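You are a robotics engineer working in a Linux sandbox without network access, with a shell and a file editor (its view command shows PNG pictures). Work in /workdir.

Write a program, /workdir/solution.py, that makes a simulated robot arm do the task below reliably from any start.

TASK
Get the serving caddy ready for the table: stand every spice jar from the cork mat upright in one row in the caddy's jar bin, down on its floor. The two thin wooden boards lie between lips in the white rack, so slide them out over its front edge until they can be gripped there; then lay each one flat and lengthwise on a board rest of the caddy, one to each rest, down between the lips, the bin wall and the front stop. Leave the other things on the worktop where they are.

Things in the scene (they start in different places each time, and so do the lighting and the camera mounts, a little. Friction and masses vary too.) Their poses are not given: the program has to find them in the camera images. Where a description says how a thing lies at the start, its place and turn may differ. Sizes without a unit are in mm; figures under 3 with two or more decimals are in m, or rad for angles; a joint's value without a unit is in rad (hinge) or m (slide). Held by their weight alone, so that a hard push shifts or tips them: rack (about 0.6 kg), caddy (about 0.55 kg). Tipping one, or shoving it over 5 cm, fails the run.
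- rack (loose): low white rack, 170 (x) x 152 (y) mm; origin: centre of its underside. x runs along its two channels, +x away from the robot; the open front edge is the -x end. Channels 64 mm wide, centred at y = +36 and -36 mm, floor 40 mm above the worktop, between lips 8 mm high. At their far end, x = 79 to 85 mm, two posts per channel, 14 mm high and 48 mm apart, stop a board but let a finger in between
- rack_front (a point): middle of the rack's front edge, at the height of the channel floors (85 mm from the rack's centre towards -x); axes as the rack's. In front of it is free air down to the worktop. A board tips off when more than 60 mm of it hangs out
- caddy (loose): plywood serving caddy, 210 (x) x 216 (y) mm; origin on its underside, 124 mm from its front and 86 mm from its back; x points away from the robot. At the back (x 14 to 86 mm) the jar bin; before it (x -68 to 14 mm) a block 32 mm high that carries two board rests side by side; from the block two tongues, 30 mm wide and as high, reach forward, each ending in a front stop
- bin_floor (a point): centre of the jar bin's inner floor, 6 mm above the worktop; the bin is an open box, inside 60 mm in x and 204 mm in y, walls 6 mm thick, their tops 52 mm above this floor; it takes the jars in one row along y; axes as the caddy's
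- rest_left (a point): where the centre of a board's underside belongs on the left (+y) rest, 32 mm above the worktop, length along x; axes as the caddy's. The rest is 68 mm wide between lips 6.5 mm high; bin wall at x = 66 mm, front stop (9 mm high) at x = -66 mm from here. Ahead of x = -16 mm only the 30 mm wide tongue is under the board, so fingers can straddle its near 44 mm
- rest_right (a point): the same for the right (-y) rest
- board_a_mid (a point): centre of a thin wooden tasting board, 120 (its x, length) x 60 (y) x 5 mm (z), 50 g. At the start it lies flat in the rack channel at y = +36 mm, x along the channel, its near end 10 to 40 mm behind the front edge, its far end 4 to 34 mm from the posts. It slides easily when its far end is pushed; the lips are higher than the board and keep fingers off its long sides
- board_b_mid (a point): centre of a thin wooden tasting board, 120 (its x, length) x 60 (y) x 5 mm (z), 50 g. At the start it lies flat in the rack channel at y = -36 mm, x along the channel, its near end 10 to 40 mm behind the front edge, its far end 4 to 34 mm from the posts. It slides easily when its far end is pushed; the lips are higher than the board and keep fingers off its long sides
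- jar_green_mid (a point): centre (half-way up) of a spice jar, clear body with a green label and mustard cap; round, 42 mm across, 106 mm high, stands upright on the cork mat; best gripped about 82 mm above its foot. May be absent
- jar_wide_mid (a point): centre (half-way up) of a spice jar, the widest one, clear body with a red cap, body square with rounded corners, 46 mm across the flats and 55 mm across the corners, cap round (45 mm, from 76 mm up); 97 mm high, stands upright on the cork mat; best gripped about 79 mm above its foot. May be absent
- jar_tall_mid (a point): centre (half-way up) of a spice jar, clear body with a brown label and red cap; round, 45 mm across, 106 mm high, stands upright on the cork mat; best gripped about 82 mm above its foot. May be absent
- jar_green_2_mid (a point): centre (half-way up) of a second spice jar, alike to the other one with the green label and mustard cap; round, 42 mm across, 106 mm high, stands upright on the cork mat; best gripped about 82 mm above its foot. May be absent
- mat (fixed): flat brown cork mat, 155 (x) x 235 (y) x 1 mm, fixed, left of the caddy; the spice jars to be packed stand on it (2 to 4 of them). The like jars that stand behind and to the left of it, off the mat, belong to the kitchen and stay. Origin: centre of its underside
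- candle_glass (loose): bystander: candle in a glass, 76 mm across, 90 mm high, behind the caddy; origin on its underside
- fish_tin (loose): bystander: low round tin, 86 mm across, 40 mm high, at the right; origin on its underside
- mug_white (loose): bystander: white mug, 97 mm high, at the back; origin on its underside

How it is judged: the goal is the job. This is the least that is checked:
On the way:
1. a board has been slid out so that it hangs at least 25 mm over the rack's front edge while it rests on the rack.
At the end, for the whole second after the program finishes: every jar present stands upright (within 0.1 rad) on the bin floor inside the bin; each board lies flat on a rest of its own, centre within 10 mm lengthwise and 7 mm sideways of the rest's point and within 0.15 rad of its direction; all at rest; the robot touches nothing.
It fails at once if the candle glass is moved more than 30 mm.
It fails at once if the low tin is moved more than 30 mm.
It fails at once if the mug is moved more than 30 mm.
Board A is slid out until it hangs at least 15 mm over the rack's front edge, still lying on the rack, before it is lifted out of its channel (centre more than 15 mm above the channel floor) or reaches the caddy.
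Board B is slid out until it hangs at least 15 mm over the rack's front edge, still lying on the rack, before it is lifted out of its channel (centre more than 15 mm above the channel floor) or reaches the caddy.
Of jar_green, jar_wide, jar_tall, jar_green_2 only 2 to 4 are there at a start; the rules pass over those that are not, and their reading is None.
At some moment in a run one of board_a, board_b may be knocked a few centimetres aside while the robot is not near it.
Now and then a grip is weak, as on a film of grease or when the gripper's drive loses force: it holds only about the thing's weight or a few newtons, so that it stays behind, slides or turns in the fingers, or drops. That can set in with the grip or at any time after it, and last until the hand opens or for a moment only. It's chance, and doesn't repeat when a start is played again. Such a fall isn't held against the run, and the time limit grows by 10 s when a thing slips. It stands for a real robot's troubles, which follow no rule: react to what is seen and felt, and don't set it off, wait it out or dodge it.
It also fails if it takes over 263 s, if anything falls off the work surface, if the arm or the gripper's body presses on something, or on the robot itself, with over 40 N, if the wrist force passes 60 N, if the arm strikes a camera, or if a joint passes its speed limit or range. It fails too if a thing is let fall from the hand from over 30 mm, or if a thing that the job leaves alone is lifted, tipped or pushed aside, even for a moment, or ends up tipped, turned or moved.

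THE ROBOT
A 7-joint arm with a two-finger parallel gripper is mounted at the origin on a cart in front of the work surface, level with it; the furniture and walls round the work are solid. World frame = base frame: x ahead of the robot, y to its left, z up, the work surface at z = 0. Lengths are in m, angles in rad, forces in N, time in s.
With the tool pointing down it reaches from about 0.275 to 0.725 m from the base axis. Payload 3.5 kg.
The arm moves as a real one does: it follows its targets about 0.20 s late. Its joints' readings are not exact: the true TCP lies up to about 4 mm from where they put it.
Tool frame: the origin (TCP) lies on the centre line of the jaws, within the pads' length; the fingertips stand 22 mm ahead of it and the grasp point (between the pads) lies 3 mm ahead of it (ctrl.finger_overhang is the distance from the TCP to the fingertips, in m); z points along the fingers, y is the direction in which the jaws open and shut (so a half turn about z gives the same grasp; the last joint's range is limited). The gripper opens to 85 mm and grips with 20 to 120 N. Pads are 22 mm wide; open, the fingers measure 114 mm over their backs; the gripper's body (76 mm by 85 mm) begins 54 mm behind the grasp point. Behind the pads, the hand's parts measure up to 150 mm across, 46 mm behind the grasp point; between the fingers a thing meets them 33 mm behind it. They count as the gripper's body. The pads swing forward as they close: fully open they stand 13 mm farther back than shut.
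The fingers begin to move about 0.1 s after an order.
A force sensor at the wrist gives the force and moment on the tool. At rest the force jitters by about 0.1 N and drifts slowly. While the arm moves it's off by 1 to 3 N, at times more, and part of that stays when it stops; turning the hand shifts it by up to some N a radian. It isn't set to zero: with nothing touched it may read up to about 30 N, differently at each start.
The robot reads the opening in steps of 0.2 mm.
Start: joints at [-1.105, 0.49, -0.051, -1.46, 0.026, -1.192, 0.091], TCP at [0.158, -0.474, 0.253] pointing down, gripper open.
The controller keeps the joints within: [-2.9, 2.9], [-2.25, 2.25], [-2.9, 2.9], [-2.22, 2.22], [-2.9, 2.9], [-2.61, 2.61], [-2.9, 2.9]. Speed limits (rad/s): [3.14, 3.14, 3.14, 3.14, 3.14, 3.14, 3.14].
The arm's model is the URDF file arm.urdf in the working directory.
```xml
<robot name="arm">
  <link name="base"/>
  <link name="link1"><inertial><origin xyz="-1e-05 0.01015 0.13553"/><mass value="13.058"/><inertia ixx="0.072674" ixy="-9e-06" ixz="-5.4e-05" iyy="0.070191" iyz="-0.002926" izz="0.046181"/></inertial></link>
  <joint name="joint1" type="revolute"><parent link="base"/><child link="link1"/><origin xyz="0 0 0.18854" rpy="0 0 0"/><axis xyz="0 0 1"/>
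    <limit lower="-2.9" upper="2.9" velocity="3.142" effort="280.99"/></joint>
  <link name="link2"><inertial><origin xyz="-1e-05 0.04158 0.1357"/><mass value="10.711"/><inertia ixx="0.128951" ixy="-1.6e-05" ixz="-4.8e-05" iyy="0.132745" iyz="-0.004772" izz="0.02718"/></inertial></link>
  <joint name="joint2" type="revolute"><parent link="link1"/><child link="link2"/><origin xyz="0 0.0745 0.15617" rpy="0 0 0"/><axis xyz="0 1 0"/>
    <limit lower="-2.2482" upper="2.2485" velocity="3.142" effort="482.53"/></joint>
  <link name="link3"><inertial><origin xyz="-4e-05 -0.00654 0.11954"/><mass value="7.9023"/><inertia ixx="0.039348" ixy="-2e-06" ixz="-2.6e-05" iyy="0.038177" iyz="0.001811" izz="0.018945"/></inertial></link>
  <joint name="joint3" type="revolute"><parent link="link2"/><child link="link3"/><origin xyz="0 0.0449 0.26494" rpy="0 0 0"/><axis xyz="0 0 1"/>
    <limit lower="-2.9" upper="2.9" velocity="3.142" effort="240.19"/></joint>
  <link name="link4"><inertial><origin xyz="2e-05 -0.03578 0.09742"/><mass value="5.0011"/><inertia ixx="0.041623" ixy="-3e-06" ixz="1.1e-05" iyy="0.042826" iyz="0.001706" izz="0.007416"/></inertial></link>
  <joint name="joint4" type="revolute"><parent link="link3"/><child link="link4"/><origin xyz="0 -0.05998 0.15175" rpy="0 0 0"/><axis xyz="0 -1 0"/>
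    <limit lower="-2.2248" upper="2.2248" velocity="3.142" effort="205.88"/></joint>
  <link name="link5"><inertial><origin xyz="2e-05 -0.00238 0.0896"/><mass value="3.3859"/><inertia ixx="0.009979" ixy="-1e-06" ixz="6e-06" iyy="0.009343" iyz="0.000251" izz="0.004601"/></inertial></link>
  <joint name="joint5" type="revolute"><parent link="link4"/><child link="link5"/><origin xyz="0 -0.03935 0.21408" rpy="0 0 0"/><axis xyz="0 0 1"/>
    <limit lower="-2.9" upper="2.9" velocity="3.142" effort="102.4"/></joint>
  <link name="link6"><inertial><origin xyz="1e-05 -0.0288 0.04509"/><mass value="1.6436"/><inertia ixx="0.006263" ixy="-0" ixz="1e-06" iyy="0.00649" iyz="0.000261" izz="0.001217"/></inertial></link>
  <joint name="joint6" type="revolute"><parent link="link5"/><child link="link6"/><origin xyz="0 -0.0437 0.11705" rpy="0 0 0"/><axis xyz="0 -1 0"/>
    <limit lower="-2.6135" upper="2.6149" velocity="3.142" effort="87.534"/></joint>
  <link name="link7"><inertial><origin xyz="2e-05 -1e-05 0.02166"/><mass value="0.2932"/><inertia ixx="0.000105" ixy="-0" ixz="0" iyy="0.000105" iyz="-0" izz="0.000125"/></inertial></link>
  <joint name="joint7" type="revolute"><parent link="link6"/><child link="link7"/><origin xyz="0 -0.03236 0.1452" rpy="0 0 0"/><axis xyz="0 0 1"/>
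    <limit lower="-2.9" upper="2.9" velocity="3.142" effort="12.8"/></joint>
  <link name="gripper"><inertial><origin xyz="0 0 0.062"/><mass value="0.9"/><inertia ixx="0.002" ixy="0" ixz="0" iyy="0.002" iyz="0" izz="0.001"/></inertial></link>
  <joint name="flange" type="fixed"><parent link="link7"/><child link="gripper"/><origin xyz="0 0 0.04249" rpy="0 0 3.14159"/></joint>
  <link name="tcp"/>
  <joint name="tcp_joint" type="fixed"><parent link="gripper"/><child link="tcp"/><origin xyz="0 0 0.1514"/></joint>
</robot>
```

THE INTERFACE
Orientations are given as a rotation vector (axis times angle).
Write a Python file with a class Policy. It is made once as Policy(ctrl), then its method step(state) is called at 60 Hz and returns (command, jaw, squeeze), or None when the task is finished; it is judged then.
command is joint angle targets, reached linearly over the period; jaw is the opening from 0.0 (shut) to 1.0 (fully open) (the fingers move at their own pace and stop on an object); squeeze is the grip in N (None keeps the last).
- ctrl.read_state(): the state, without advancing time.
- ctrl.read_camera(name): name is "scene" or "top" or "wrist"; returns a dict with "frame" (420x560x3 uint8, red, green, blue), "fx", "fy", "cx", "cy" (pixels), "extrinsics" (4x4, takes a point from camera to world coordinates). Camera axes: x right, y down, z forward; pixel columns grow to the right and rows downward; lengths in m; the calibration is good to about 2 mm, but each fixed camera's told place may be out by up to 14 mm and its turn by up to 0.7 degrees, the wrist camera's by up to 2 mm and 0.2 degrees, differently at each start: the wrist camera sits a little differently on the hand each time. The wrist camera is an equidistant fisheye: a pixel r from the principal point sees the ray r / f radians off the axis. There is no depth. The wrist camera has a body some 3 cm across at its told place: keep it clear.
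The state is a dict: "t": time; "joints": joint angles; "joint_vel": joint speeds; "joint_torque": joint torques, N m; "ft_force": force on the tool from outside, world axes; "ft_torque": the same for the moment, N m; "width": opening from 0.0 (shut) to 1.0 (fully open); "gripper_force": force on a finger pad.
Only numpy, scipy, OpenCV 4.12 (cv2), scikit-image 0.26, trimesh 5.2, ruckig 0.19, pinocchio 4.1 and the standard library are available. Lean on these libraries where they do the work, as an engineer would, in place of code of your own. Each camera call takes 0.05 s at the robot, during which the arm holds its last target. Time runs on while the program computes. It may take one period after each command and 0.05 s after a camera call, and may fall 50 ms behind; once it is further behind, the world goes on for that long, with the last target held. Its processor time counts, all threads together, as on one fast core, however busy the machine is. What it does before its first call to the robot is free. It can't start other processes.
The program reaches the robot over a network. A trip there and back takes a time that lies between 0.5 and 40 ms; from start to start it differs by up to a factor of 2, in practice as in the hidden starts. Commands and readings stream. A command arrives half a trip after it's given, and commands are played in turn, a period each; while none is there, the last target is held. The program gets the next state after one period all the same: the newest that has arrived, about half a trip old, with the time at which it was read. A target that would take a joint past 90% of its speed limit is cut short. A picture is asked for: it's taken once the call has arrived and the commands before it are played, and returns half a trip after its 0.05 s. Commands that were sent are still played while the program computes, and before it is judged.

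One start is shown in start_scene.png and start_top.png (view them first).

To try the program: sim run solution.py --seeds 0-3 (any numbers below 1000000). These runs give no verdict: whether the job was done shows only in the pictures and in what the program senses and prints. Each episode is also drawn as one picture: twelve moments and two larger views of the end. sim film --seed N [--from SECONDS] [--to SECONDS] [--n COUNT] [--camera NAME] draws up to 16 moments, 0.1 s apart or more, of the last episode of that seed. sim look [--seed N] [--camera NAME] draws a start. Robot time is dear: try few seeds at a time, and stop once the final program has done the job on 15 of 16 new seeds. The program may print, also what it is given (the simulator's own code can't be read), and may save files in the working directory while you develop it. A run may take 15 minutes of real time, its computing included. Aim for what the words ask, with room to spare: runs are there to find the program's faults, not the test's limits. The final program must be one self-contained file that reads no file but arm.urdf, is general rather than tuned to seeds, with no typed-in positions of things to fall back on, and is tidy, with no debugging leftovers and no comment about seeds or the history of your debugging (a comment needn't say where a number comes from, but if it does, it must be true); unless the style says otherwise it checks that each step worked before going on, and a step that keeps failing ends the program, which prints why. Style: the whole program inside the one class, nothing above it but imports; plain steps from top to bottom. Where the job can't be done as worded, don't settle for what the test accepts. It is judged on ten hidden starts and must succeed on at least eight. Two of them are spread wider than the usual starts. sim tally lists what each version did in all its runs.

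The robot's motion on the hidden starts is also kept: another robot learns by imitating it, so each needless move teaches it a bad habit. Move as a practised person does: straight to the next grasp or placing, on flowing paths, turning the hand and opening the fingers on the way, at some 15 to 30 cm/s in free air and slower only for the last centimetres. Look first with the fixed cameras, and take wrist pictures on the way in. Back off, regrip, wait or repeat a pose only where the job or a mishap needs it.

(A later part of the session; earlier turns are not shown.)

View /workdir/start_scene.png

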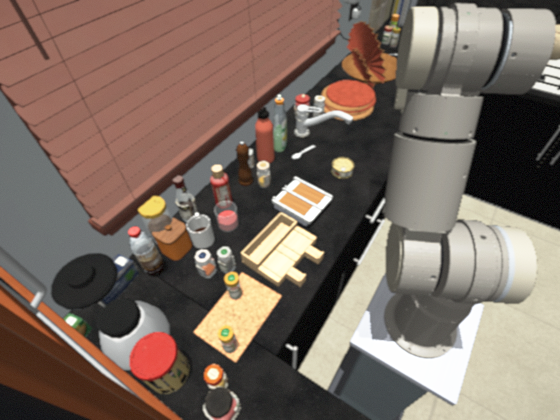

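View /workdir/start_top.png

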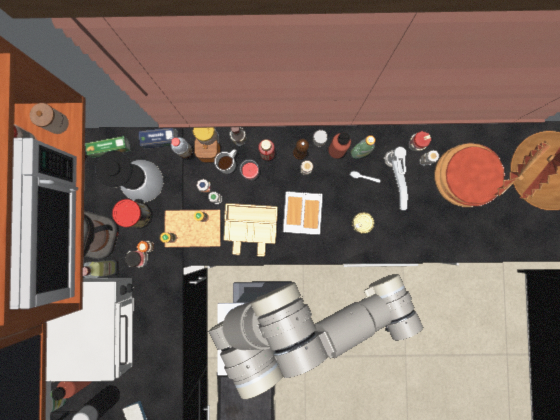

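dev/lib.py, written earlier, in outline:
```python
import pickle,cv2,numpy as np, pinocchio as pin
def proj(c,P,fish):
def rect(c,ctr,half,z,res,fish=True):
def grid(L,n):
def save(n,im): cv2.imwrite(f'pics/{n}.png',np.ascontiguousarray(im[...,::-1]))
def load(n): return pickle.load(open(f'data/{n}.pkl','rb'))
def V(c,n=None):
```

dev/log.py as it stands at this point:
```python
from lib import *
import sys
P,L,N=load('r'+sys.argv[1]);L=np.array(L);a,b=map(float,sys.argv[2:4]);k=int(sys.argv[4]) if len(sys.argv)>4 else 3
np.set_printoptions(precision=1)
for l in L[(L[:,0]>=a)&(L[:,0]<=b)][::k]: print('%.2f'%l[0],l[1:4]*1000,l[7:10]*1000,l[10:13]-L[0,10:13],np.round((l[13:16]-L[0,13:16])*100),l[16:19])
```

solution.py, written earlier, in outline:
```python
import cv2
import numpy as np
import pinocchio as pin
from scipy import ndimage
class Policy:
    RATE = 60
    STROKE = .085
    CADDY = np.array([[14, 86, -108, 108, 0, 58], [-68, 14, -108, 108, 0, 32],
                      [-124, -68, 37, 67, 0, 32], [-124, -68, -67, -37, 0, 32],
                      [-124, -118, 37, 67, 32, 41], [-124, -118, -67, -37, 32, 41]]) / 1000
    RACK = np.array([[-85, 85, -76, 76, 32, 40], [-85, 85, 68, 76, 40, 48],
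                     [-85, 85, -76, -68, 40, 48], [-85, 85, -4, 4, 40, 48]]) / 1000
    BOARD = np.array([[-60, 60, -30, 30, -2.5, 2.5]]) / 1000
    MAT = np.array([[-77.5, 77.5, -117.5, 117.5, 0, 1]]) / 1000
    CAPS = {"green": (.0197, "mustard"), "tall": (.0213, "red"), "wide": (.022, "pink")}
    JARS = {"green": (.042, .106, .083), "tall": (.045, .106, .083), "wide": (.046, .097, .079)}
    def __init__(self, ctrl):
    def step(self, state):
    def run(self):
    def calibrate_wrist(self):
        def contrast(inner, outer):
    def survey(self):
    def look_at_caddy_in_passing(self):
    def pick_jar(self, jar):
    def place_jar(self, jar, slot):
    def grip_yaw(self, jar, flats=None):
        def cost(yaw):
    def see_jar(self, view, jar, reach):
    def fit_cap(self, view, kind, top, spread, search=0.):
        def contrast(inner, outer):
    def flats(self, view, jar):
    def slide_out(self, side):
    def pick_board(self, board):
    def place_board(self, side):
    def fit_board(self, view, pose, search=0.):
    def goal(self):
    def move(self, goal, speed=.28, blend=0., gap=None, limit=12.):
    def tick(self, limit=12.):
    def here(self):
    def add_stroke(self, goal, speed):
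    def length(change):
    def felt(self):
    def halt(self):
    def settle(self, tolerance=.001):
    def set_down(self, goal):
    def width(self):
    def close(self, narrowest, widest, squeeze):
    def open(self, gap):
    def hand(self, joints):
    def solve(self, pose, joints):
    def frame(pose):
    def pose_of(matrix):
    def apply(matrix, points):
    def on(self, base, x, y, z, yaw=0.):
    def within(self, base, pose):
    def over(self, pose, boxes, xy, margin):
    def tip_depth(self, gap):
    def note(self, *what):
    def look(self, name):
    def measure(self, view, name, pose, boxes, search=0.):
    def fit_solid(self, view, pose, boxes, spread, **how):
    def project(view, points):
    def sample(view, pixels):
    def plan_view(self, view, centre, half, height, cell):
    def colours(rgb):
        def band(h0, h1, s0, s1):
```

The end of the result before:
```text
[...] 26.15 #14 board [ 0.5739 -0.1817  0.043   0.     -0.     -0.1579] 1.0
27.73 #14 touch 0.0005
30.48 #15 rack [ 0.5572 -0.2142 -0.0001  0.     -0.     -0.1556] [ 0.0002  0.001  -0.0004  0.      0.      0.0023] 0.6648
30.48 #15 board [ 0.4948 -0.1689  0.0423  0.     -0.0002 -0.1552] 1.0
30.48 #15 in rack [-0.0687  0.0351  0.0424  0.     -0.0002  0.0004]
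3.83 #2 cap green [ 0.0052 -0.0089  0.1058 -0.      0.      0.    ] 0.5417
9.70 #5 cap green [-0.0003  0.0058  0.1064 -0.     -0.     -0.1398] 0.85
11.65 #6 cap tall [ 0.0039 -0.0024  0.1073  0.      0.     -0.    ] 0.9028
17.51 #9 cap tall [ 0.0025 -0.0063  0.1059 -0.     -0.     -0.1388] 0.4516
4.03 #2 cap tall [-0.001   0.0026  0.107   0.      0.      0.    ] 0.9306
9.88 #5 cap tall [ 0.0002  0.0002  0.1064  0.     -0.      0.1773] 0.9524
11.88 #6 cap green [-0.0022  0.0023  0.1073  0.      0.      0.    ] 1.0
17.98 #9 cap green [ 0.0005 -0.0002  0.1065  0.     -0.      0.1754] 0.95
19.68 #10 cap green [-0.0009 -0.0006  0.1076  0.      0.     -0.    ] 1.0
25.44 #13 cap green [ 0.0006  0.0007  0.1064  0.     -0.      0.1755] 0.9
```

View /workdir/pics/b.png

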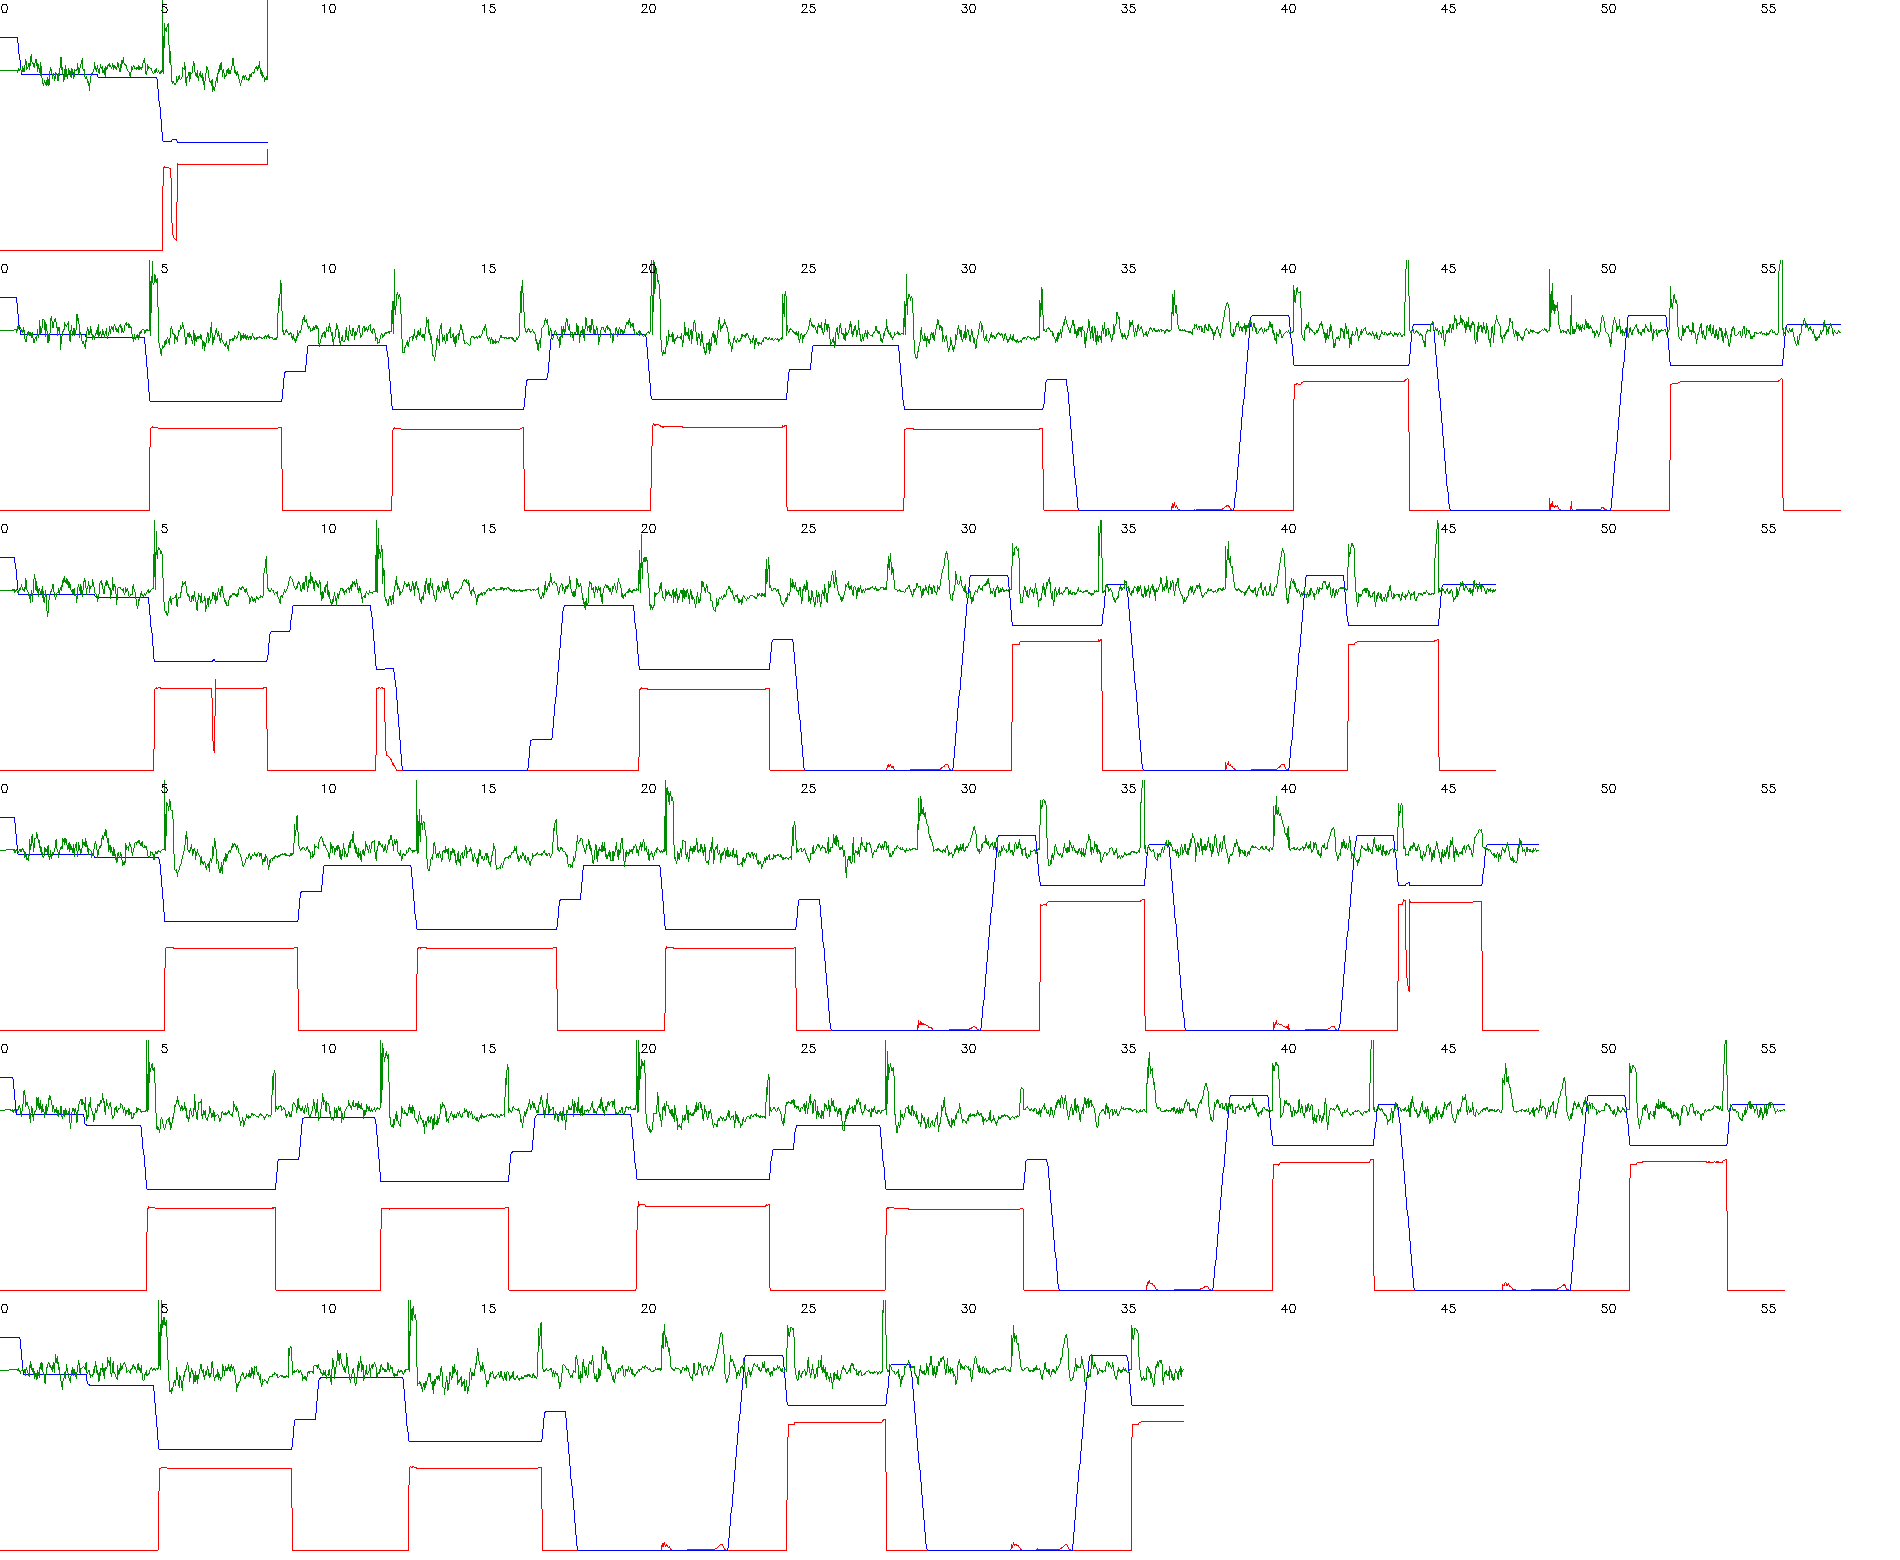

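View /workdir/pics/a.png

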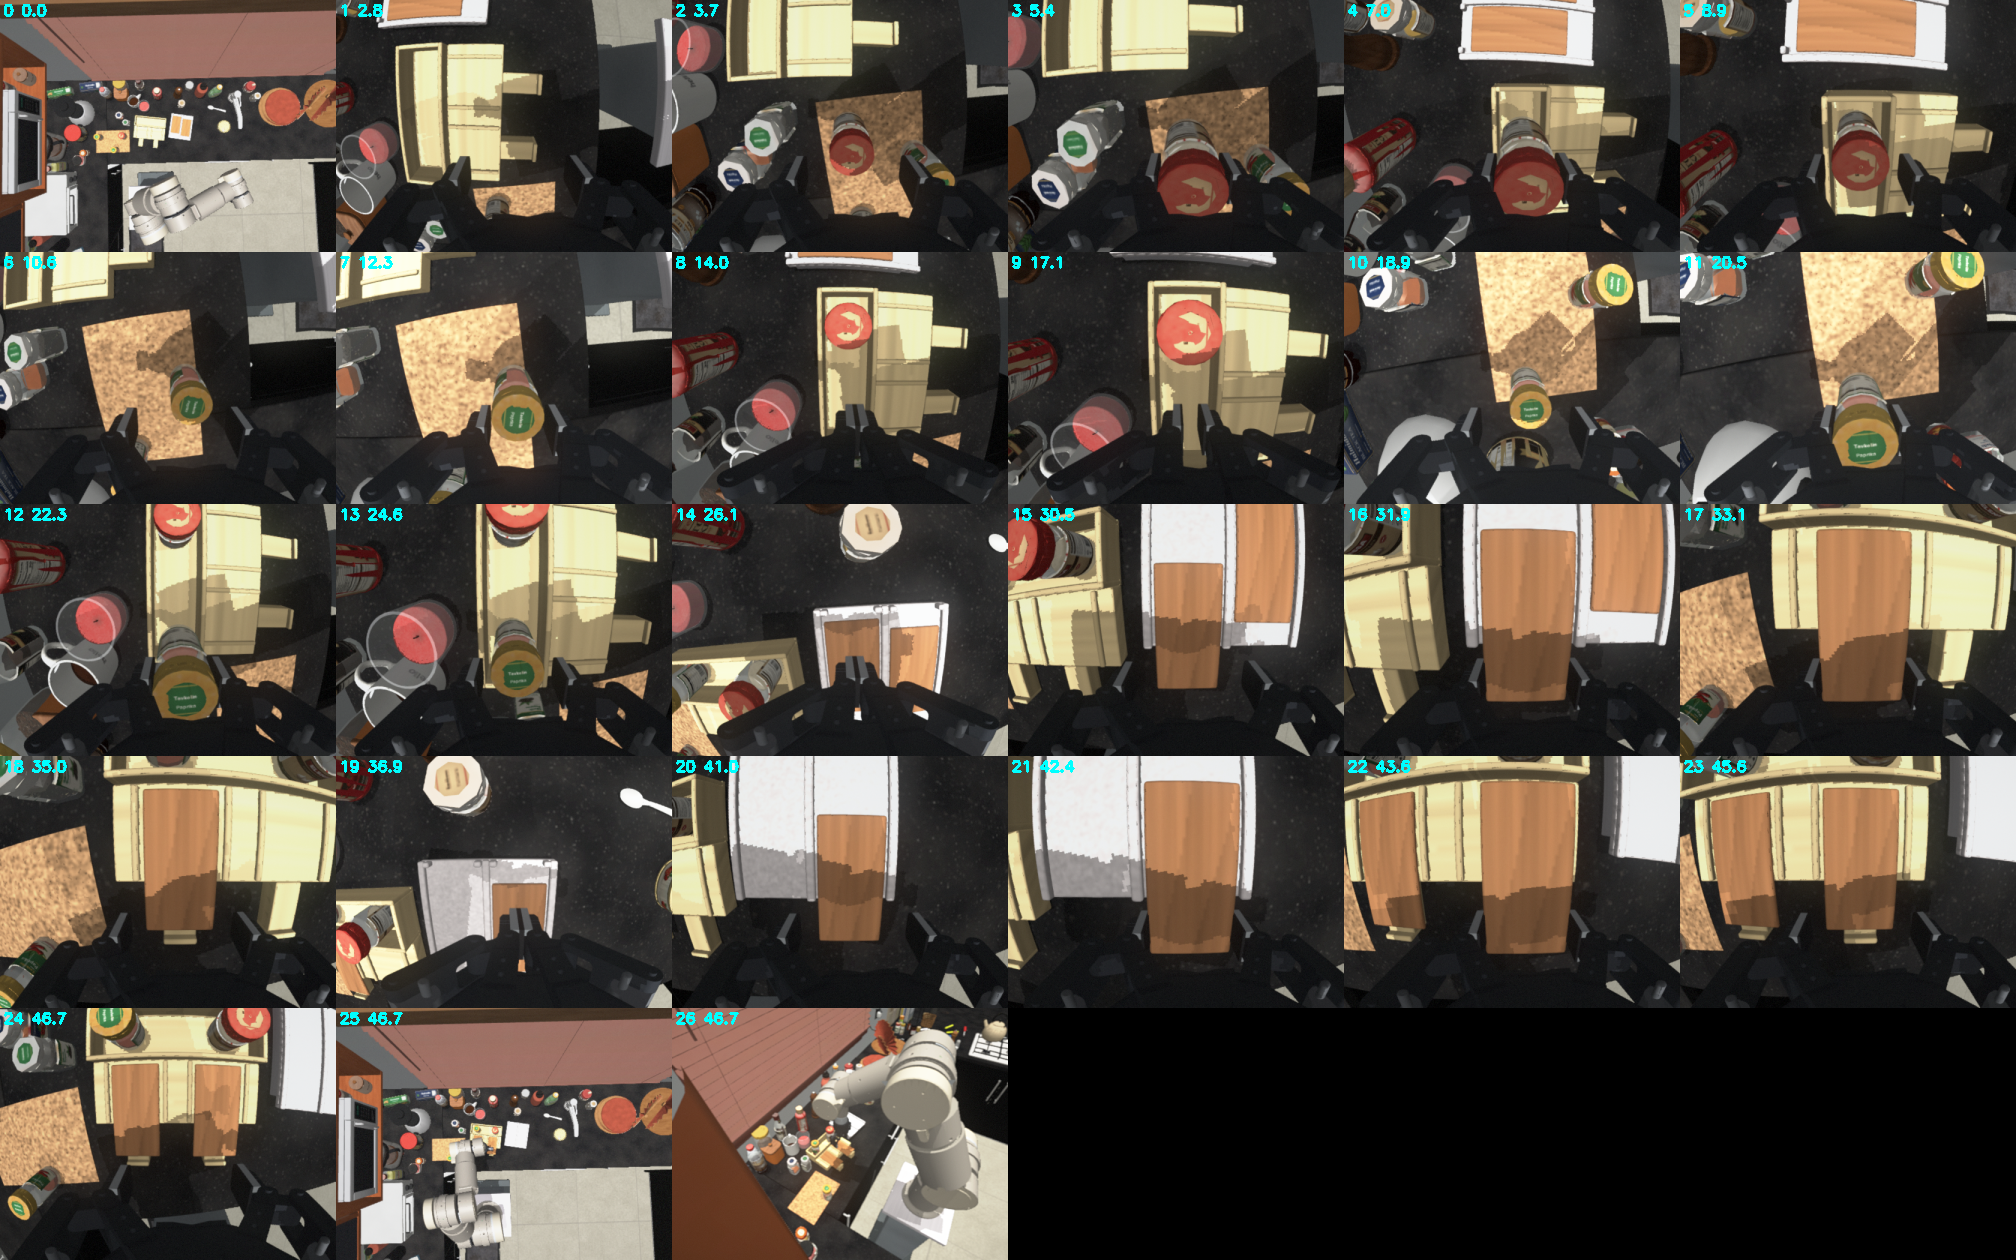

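```bash
cd /workdir; cat > dev/t5.py <<'E'
from lib import *
import sys;sys.path.insert(0,'.')
from solution import Policy
p=Policy.__new__(Policy);p.ctrl=type('c',(),{'finger_overhang':.022})
import re
for s in sys.argv[1:]:
    P,L,N=load('r'+s);v=V(P[0])
    arr=lambda l:np.array(re.search(r'\[([^\]]*)\]',l).group(1).split(),float)
    rack=np.array(re.findall(r'\[([^\]]*)\]',[l for l in N if 'survey' in l][0])[1].split(),float)
    o=[]
    for side in (1,-1):
        b,sh=p.fit(v,p.on(rack,0,side*.036,.0425),lambda q:p.outline(v,q,p.BOARD,.0005),p.orange_on_pale,[.02,.01,0,0,0,.01],reaches=(5,3,2))
        o.append(p.within(rack,b)[[0,1,5]])
    R=[i for i,l in enumerate(N) if re.search(r'#\d+ rack',l)][::2]
    print(s,o,[p.within(arr(N[i]),arr(N[i+1]))[[0,1,5]] for i in R])
E
python dev/t5.py 1 3 4 5 6 7; python dev/log.py 4 11.7 12.6 2;python dev/log.py 4 6.5 6.9 1; python dev/log.py 5 43.8 44.2 1; python dev/log.py 4 28.9 29.8 3
```

```text
1 [array([ 0.0109,  0.0363, -0.    ]), array([-0.0164, -0.0347,  0.0003])] [array([0.0113, 0.0356, 0.0016]), array([-0.018 , -0.0339,  0.0011])]
3 [array([0.0064, 0.0377, 0.0001]), array([ 0.0007, -0.0345, -0.0002])] [array([0.0062, 0.0354, 0.0072]), array([-0.0012, -0.0337, -0.0027])]
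4 [array([ 0.0115,  0.0358, -0.0001]), array([-0.0015, -0.0363,  0.0001])] [array([ 0.0114,  0.0357, -0.0001]), array([-0.0007, -0.0363,  0.0034])]
5 [array([-0.0148,  0.0366,  0.0001]), array([-0.0082, -0.0348,  0.    ])] [array([-0.0137,  0.035 ,  0.0064]), array([-0.0081, -0.0366,  0.0095])]
6 [array([0.0052, 0.0363, 0.0003]), array([ 0.0102, -0.0352, -0.0002])] [array([ 0.0055,  0.0382, -0.0014]), array([ 0.0104, -0.0363, -0.0009])]
7 [array([0.0083, 0.0367, 0.0002]), array([-0.0069, -0.0346,  0.0006])] [array([0.0085, 0.0351, 0.0117]), array([-0.0073, -0.0364,  0.0062])]
11.71 [407.5 239.5  86. ] [407.9 239.9  87. ] [ 0.4  0.4 -0.2] [-2.  2.  3.] [48.  0.  0.]
11.74 [407.5 239.5  86. ] [407.8 239.8  86.8] [ 0.3  0.5 -0.1] [-2.  4.  3.] [42.9  0.1  0. ]
11.78 [407.5 239.5  86. ] [408.  239.8  87. ] [-1.3 -0.7 -0.2] [-15.  23.   3.] [40.1 40.6  0. ]
11.81 [407.5 239.5  86. ] [408.1 239.9  86.9] [-0.2  0.4  4.6] [4. 2. 3.] [40.1 40.9  0. ]
11.84 [407.5 239.5  86.2] [408.2 240.   86.9] [-0.3  0.3  5.3] [-6. 30.  4.] [40.1 41.   0. ]
11.88 [407.5 239.5  86.9] [408.2 239.9  86.9] [-0.3  0.4  5.4] [10. 17.  4.] [40.1 41.   0. ]
11.91 [407.5 239.5  88.4] [408.2 240.   86.9] [-0.5  0.5  7. ] [ 6. 28.  4.] [40.1 41.1  0. ]
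11.94 [407.5 239.5  91. ] [408.2 240.   86.9] [-0.2  0.4  6.4] [ 4. 26.  3.] [40.1 41.1  0. ]
11.97 [407.5 239.5  94.9] [408.2 239.9  86.8] [0.8 0.4 3.6] [5. 4. 3.] [40.1 40.7  0. ]
12.01 [407.5 239.5 100.3] [408.1 239.9  86.8] [0.9 0.5 3.3] [ 6. -4.  3.] [40.1 40.5  0. ]
12.04 [407.5 239.5 106.9] [407.6 239.6  86.8] [ 0.9  0.1 -1.4] [ 3. -4.  3.] [40.7 16.6  0. ]
12.07 [407.5 239.5 114.7] [406.3 238.7  87.4] [ 0.3  0.2 -2. ] [-0.  0.  3.] [40.7  8.9  0. ]
12.11 [407.5 239.5 123.3] [405.1 237.9  89.1] [ 0.1 -0.3 -2.5] [-3.  3.  3.] [40.7  7.3  0. ]
12.14 [407.5 239.5 132.3] [404.5 237.4  92.2] [-0.2 -0.7 -2.1] [-5.  5.  3.] [40.7  6.5  0. ]
12.18 [407.5 239.5 141.6] [404.4 237.3  96.7] [-1.   0.4 -1.3] [-3.  4.  3.] [40.7  6.1  0. ]
12.21 [407.5 239.5 150.8] [404.8 237.6 102.3] [-0.8  0.3 -1.5] [-1.  4.  2.] [40.7  5.5  0. ]
12.24 [407.5 239.5 160.1] [405.3 237.9 108.8] [ 0.9  1.9 -2. ] [-0.  4.  5.] [40.7  4.7  0. ]
12.28 [407.5 239.5 169.2] [405.7 238.2 116. ] [ 0.9  2.  -0.9] [-1.  4.  3.] [40.7  3.3  0. ]
12.31 [407.5 239.5 178.1] [406.  238.3 123.7] [-1.8  0.1 -0.9] [1. 5. 3.] [40.5  3.   0. ]
12.39 [407.6 239.5 186.3] [407.  238.7 144.3] [-0.  -1.3  1.6] [-3.  4.  3.] [29.3  0.   0. ]
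12.43 [407.7 239.3 193.6] [407.6 239.1 151.9] [-0.3 -0.5  1. ] [-1. -0.  4.] [23.9  0.   0. ]
12.46 [408.1 238.8 199.6] [407.7 239.2 158.5] [0.5 0.4 0.3] [-0. -2.  3.] [18.6  0.   0. ]
12.49 [409.  237.6 204.2] [407.4 239.1 164.7] [-0.7 -1.5 -0.9] [-2.  3.  3.] [13.4  0.   0. ]
12.53 [410.6 235.5 207.4] [407.1 238.9 171. ] [ 0.1 -1.3 -0.7] [-2.  4.  2.] [7.9 0.  0. ]
12.56 [413.  232.4 209.3] [407.1 238.7 177.4] [-0.3  0.  -0.4] [-1.  4.  4.] [2.6 0.  0. ]
12.59 [416.2 228.2 210.3] [407.4 238.5 183.6] [ 0.1  1.9 -0.1] [2. 5. 3.] [0.2 0.  0. ]
6.51 [580.  -45.  207.5] [562.2   8.4 209. ] [ 0.1  1.5 -2.7] [-1.  2.  4.] [43.4 40.8  0. ]
6.53 [581.1 -48.4 207.4] [563.6   3.9 208.9] [ 1.4  0.5 -1.4] [-0.  3.  3.] [43.4 40.8  0. ]
6.54 [582.1 -51.4 207.2] [565.   -0.5 208.8] [ 2.2  1.2 -1.5] [-3.  3.  4.] [43.4 40.8  0. ]
6.56 [583.  -54.1 207. ] [566.4  -4.9 208.8] [ 1.3  1.1 -1.1] [-2.  2.  3.] [43.4 40.7  0. ]
6.58 [583.8 -56.5 206.5] [567.8  -9.3 208.7] [-0.   0.9 -2.2] [-4.  1.  3.] [43.4 40.8  0. ]
6.59 [584.5 -58.5 205.8] [569.2 -13.7 208.6] [-1.2  0.1 -2.1] [-5.  2.  2.] [43.4 40.8  0. ]
6.61 [585.1 -60.2 204.9] [570.5 -17.9 208.5] [ 0.3 -0.1 -1.7] [-6.  1.  5.] [43.4 40.8  0. ]
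6.62 [585.5 -61.6 203.6] [571.8 -22.1 208.4] [ 0.3  0.3 -1.4] [-8.  3.  4.] [43.6 31.4  0. ]
6.64 [585.9 -62.7 201.9] [573.1 -26.1 208.3] [ 0.5 -0.7 -0.4] [-9.  2.  3.] [43.8 16.9  0. ]
6.66 [586.1 -63.5 199.8] [574.4 -30.  208.1] [-0.2 -1.5 -0.4] [-9. -3.  3.] [43.8 12.4  0. ]
6.67 [586.3 -64.1 197.3] [575.6 -33.6 207.9] [ 0.5 -1.2 -0.7] [-10.  -0.   3.] [44.  10.1  0. ]
6.69 [586.5 -64.5 194.4] [576.7 -37.1 207.7] [ 0.2 -1.3 -1.1] [-9. -0.  4.] [44.   9.3  0. ]
6.71 [586.6 -64.8 191.2] [577.8 -40.4 207.3] [ 0.3 -0.7 -0.8] [-9. -1.  3.] [44.   8.7  0. ]
6.72 [586.6 -64.9 187.7] [578.8 -43.4 206.9] [-0.7  0.9 -2.2] [-19.  -0.   3.] [43.4 45.1  0. ]
6.74 [586.6 -65.  184.1] [579.8 -46.3 206.3] [-0.6  0.4 -0.6] [-10.   1.   3.] [43.4 40.7  0. ]
6.76 [586.6 -65.  180.3] [580.7 -49.  205.6] [ 0.4  0.1 -1.3] [-11.  -7.   2.] [43.4 40.7  0. ]
6.78 [586.6 -65.  176.7] [581.3 -51.4 204.7] [ 0.2 -0.8 -1.7] [-14.  -3.   3.] [43.4 40.7  0. ]
6.79 [586.6 -65.  173.2] [581.9 -53.5 203.6] [-0.3 -0.5 -1.5] [-15.   1.   4.] [43.4 40.7  0. ]
6.81 [586.6 -65.  169.9] [582.4 -55.3 202.1] [-1.3  0.  -1.1] [-14.   4.   3.] [43.4 40.7  0. ]
6.83 [586.6 -65.  167.1] [582.9 -56.8 200.4] [-0.2 -0.4  0.3] [-13.   4.   3.] [43.4 40.7  0. ]
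6.84 [586.6 -65.  164.6] [583.5 -58.  198.4] [ 0.4 -0.4 -0.3] [-14.   5.   3.] [43.4 40.7  0. ]
6.86 [586.6 -65.  162.5] [584.1 -58.9 196.2] [-0.8 -0.  -0.4] [-11.   8.   3.] [43.4 40.7  0. ]
6.88 [586.6 -65.  160.9] [584.9 -59.7 193.9] [ 0.5 -0.  -1.1] [-10.   2.   4.] [43.4 40.7  0. ]
6.89 [586.6 -65.  159.6] [585.6 -60.2 191.3] [1.5 0.9 0.1] [-8. -4.  4.] [43.4 40.7  0. ]
43.81 [ 366.5 -323.1   53.5] [ 366.7 -323.4   50.2] [-0.8  1.1  7.5] [ 25. -20.  78.] [57.8 62.7  0. ]
43.83 [ 366.5 -323.1   55.5] [ 366.7 -323.4   50.3] [-0.6  1.3  7.4] [ 27. -20.  79.] [57.8 62.7  0. ]
43.84 [ 366.5 -323.1   57.9] [ 366.8 -323.4   50.3] [-0.7  1.   7.1] [ 28. -17.  79.] [57.8 62.7  0. ]
43.86 [ 366.5 -323.1   60.6] [ 366.8 -323.4   50.3] [-0.4 -0.2  0.3] [-3. -9. 73.] [57.8 65.2  0. ]
43.88 [ 366.5 -323.1   63.5] [ 366.8 -323.3   50.2] [-0.  -0.4  0.2] [ -6. -13.  76.] [57.8 64.8  0. ]
43.89 [ 366.5 -323.1   66.3] [ 366.7 -323.2   50. ] [ 0.2 -0.1  0.6] [ -9. -17.  74.] [57.8 64.9  0. ]
43.91 [ 366.5 -323.1   69. ] [ 366.6 -323.1   50. ] [ 0.5 -0.7  0.3] [-10. -23.  74.] [57.8 64.9  0. ]
43.92 [ 366.5 -323.1   71.4] [ 366.3 -322.8   50.1] [ 0.7 -0.8 -1. ] [ -5. -15.  74.] [58.  52.2  0. ]
43.94 [ 366.5 -323.1   73.4] [ 365.9 -322.5   50.6] [ 0.9 -0.8 -0.7] [ -3. -15.  76.] [58.7 28.5  0. ]
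44.01 [ 366.5 -323.1   74.9] [ 364.4 -321.4   55.3] [ 0.4 -0.2 -1. ] [ -1. -11.  75.] [59.1 19.9  0. ]
44.02 [ 366.5 -323.    76. ] [ 364.2 -321.4   57. ] [-0.9  0.4 -0.4] [ -1. -10.  75.] [59.1 19.7  0. ]
44.04 [ 366.5 -323.    76.8] [ 364.2 -321.4   58.7] [-0.9  1.3 -0.1] [-0. -7. 75.] [59.1 19.4  0. ]
44.06 [ 366.5 -322.8   77.2] [ 364.4 -321.6   60.5] [-0.8  0.2 -0. ] [-0. -8. 74.] [57.8 65.2  0. ]
44.08 [ 366.6 -322.6   77.4] [ 364.7 -321.8   62.2] [-0.  -0.7  0.6] [ -2. -11.  74.] [57.8 64.   0. ]
44.09 [ 366.8 -322.2   77.5] [ 365.  -322.1   63.8] [ 0.  -0.9 -0.2] [ -4. -16.  74.] [57.8 64.   0. ]
44.11 [ 367.  -321.6   77.5] [ 365.4 -322.3   65.4] [ 0.3 -1.2  0.6] [ -3. -16.  74.] [57.8 64.   0. ]
44.12 [ 367.3 -320.8   77.5] [ 365.7 -322.5   67. ] [ 0.1 -1.3  0.3] [ -3. -14.  75.] [57.8 63.9  0. ]
44.14 [ 367.6 -319.8   77.5] [ 365.9 -322.7   68.5] [-0.2 -0.9  0.8] [ -4. -13.  74.] [57.8 63.9  0. ]
44.16 [ 368.1 -318.5   77.5] [ 366.2 -322.9   69.8] [-0.  -0.6  0.5] [ -5. -13.  76.] [57.8 63.9  0. ]
44.17 [ 368.7 -316.8   77.4] [ 366.4 -323.1   71.1] [-0.5 -0.7  1.2] [ -4. -14.  75.] [57.8 63.9  0. ]
44.19 [ 369.4 -314.8   77.4] [ 366.6 -323.2   72.1] [-0.3 -1.2  1. ] [ -4. -14.  74.] [57.8 63.9  0. ]
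28.90 [ 582.9 -182.9   64.6] [ 604.1 -186.4   65.7] [ 1.1  0.9 -0.1] [  5.  -3. -20.] [0. 0. 0.]
28.95 [ 578.  -182.1   64.6] [ 599.3 -185.7   65.7] [0.2 1.  0.4] [  5.  -1. -22.] [0. 0. 0.]
29.00 [ 573.2 -181.3   64.6] [ 594.5 -184.9   65.7] [ 0.9  0.7 -0.7] [  7.  -4. -21.] [0. 0. 0.]
29.05 [ 568.7 -180.6   64.5] [ 589.7 -184.1   65.8] [0.3 0.2 0.6] [  5.  -3. -20.] [0. 0. 0.]
29.10 [ 565.3 -180.1   64.5] [ 584.9 -183.3   65.8] [0.8 0.3 0.4] [  6.  -2. -22.] [0. 0. 0.]
29.15 [ 563.4 -179.8   64.5] [ 580.2 -182.5   65.9] [ 0.2  1.2 -0.2] [  6.  -2. -21.] [0. 0. 0.]
29.20 [ 562.7 -179.7   64.5] [ 575.7 -181.8   66. ] [-0.3  0.6  0.6] [  5.   0. -21.] [0. 0. 0.]
29.25 [ 562.6 -179.6   64.5] [ 571.9 -181.1   66.1] [-1.1 -0.9 -0.7] [  5.   1. -21.] [0. 0. 0.]
29.30 [ 562.6 -179.6   64.5] [ 569.1 -180.5   66.2] [-0.1 -1.4  0.7] [  4.   1. -21.] [0. 0. 0.]
29.35 [ 562.6 -179.6   64.5] [ 567.1 -180.1   66.2] [-0.3 -0.5  0.1] [  6.   0. -21.] [0.  0.1 0. ]
29.40 [ 562.6 -179.6   64.5] [ 565.9 -179.8   66. ] [ 0.7 -0.1  1.6] [  5.  -5. -21.] [0.  0.7 0. ]
29.45 [ 562.6 -179.6   64.5] [ 565.2 -179.9   65.9] [1.2 0.4 2.9] [  8. -11. -22.] [-0.   1.2  0. ]
29.50 [ 562.7 -179.7   64.8] [ 564.7 -180.    65.8] [ 1.3 -0.   4.2] [  7. -18. -20.] [-0.  2.  0.]
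29.55 [ 563.4 -179.8   66.9] [ 564.5 -180.1   65.7] [ 1.7 -0.1  6. ] [ 10. -25. -22.] [-0.   2.7  0. ]
29.60 [ 565.3 -180.1   72.7] [ 564.3 -180.1   65.7] [ 1.7 -0.3  6.1] [ -0. -25. -20.] [-0.   2.8  0. ]
29.65 [ 568.1 -180.5   81.5] [ 564.2 -180.    65.9] [ 1.5 -0.3  2.6] [ -2. -16. -21.] [-0.   1.4  0. ]
29.70 [ 570.6 -180.9   89.5] [ 562.9 -179.5   66.5] [ 1.1  0.  -0.7] [  5.   2. -21.] [ 0.  0. 78.]
29.75 [ 571.6 -181.1   94. ] [ 562.1 -179.1   69. ] [-0.5 -0.5 -1.7] [  7.   5. -21.] [ 0.  0. 78.]
29.80 [ 570.1 -180.8   95.3] [ 563.9 -179.4   74.5] [ 1.3 -1.1 -0.8] [  8.   5. -21.] [ 3.5  0.  78. ]
```

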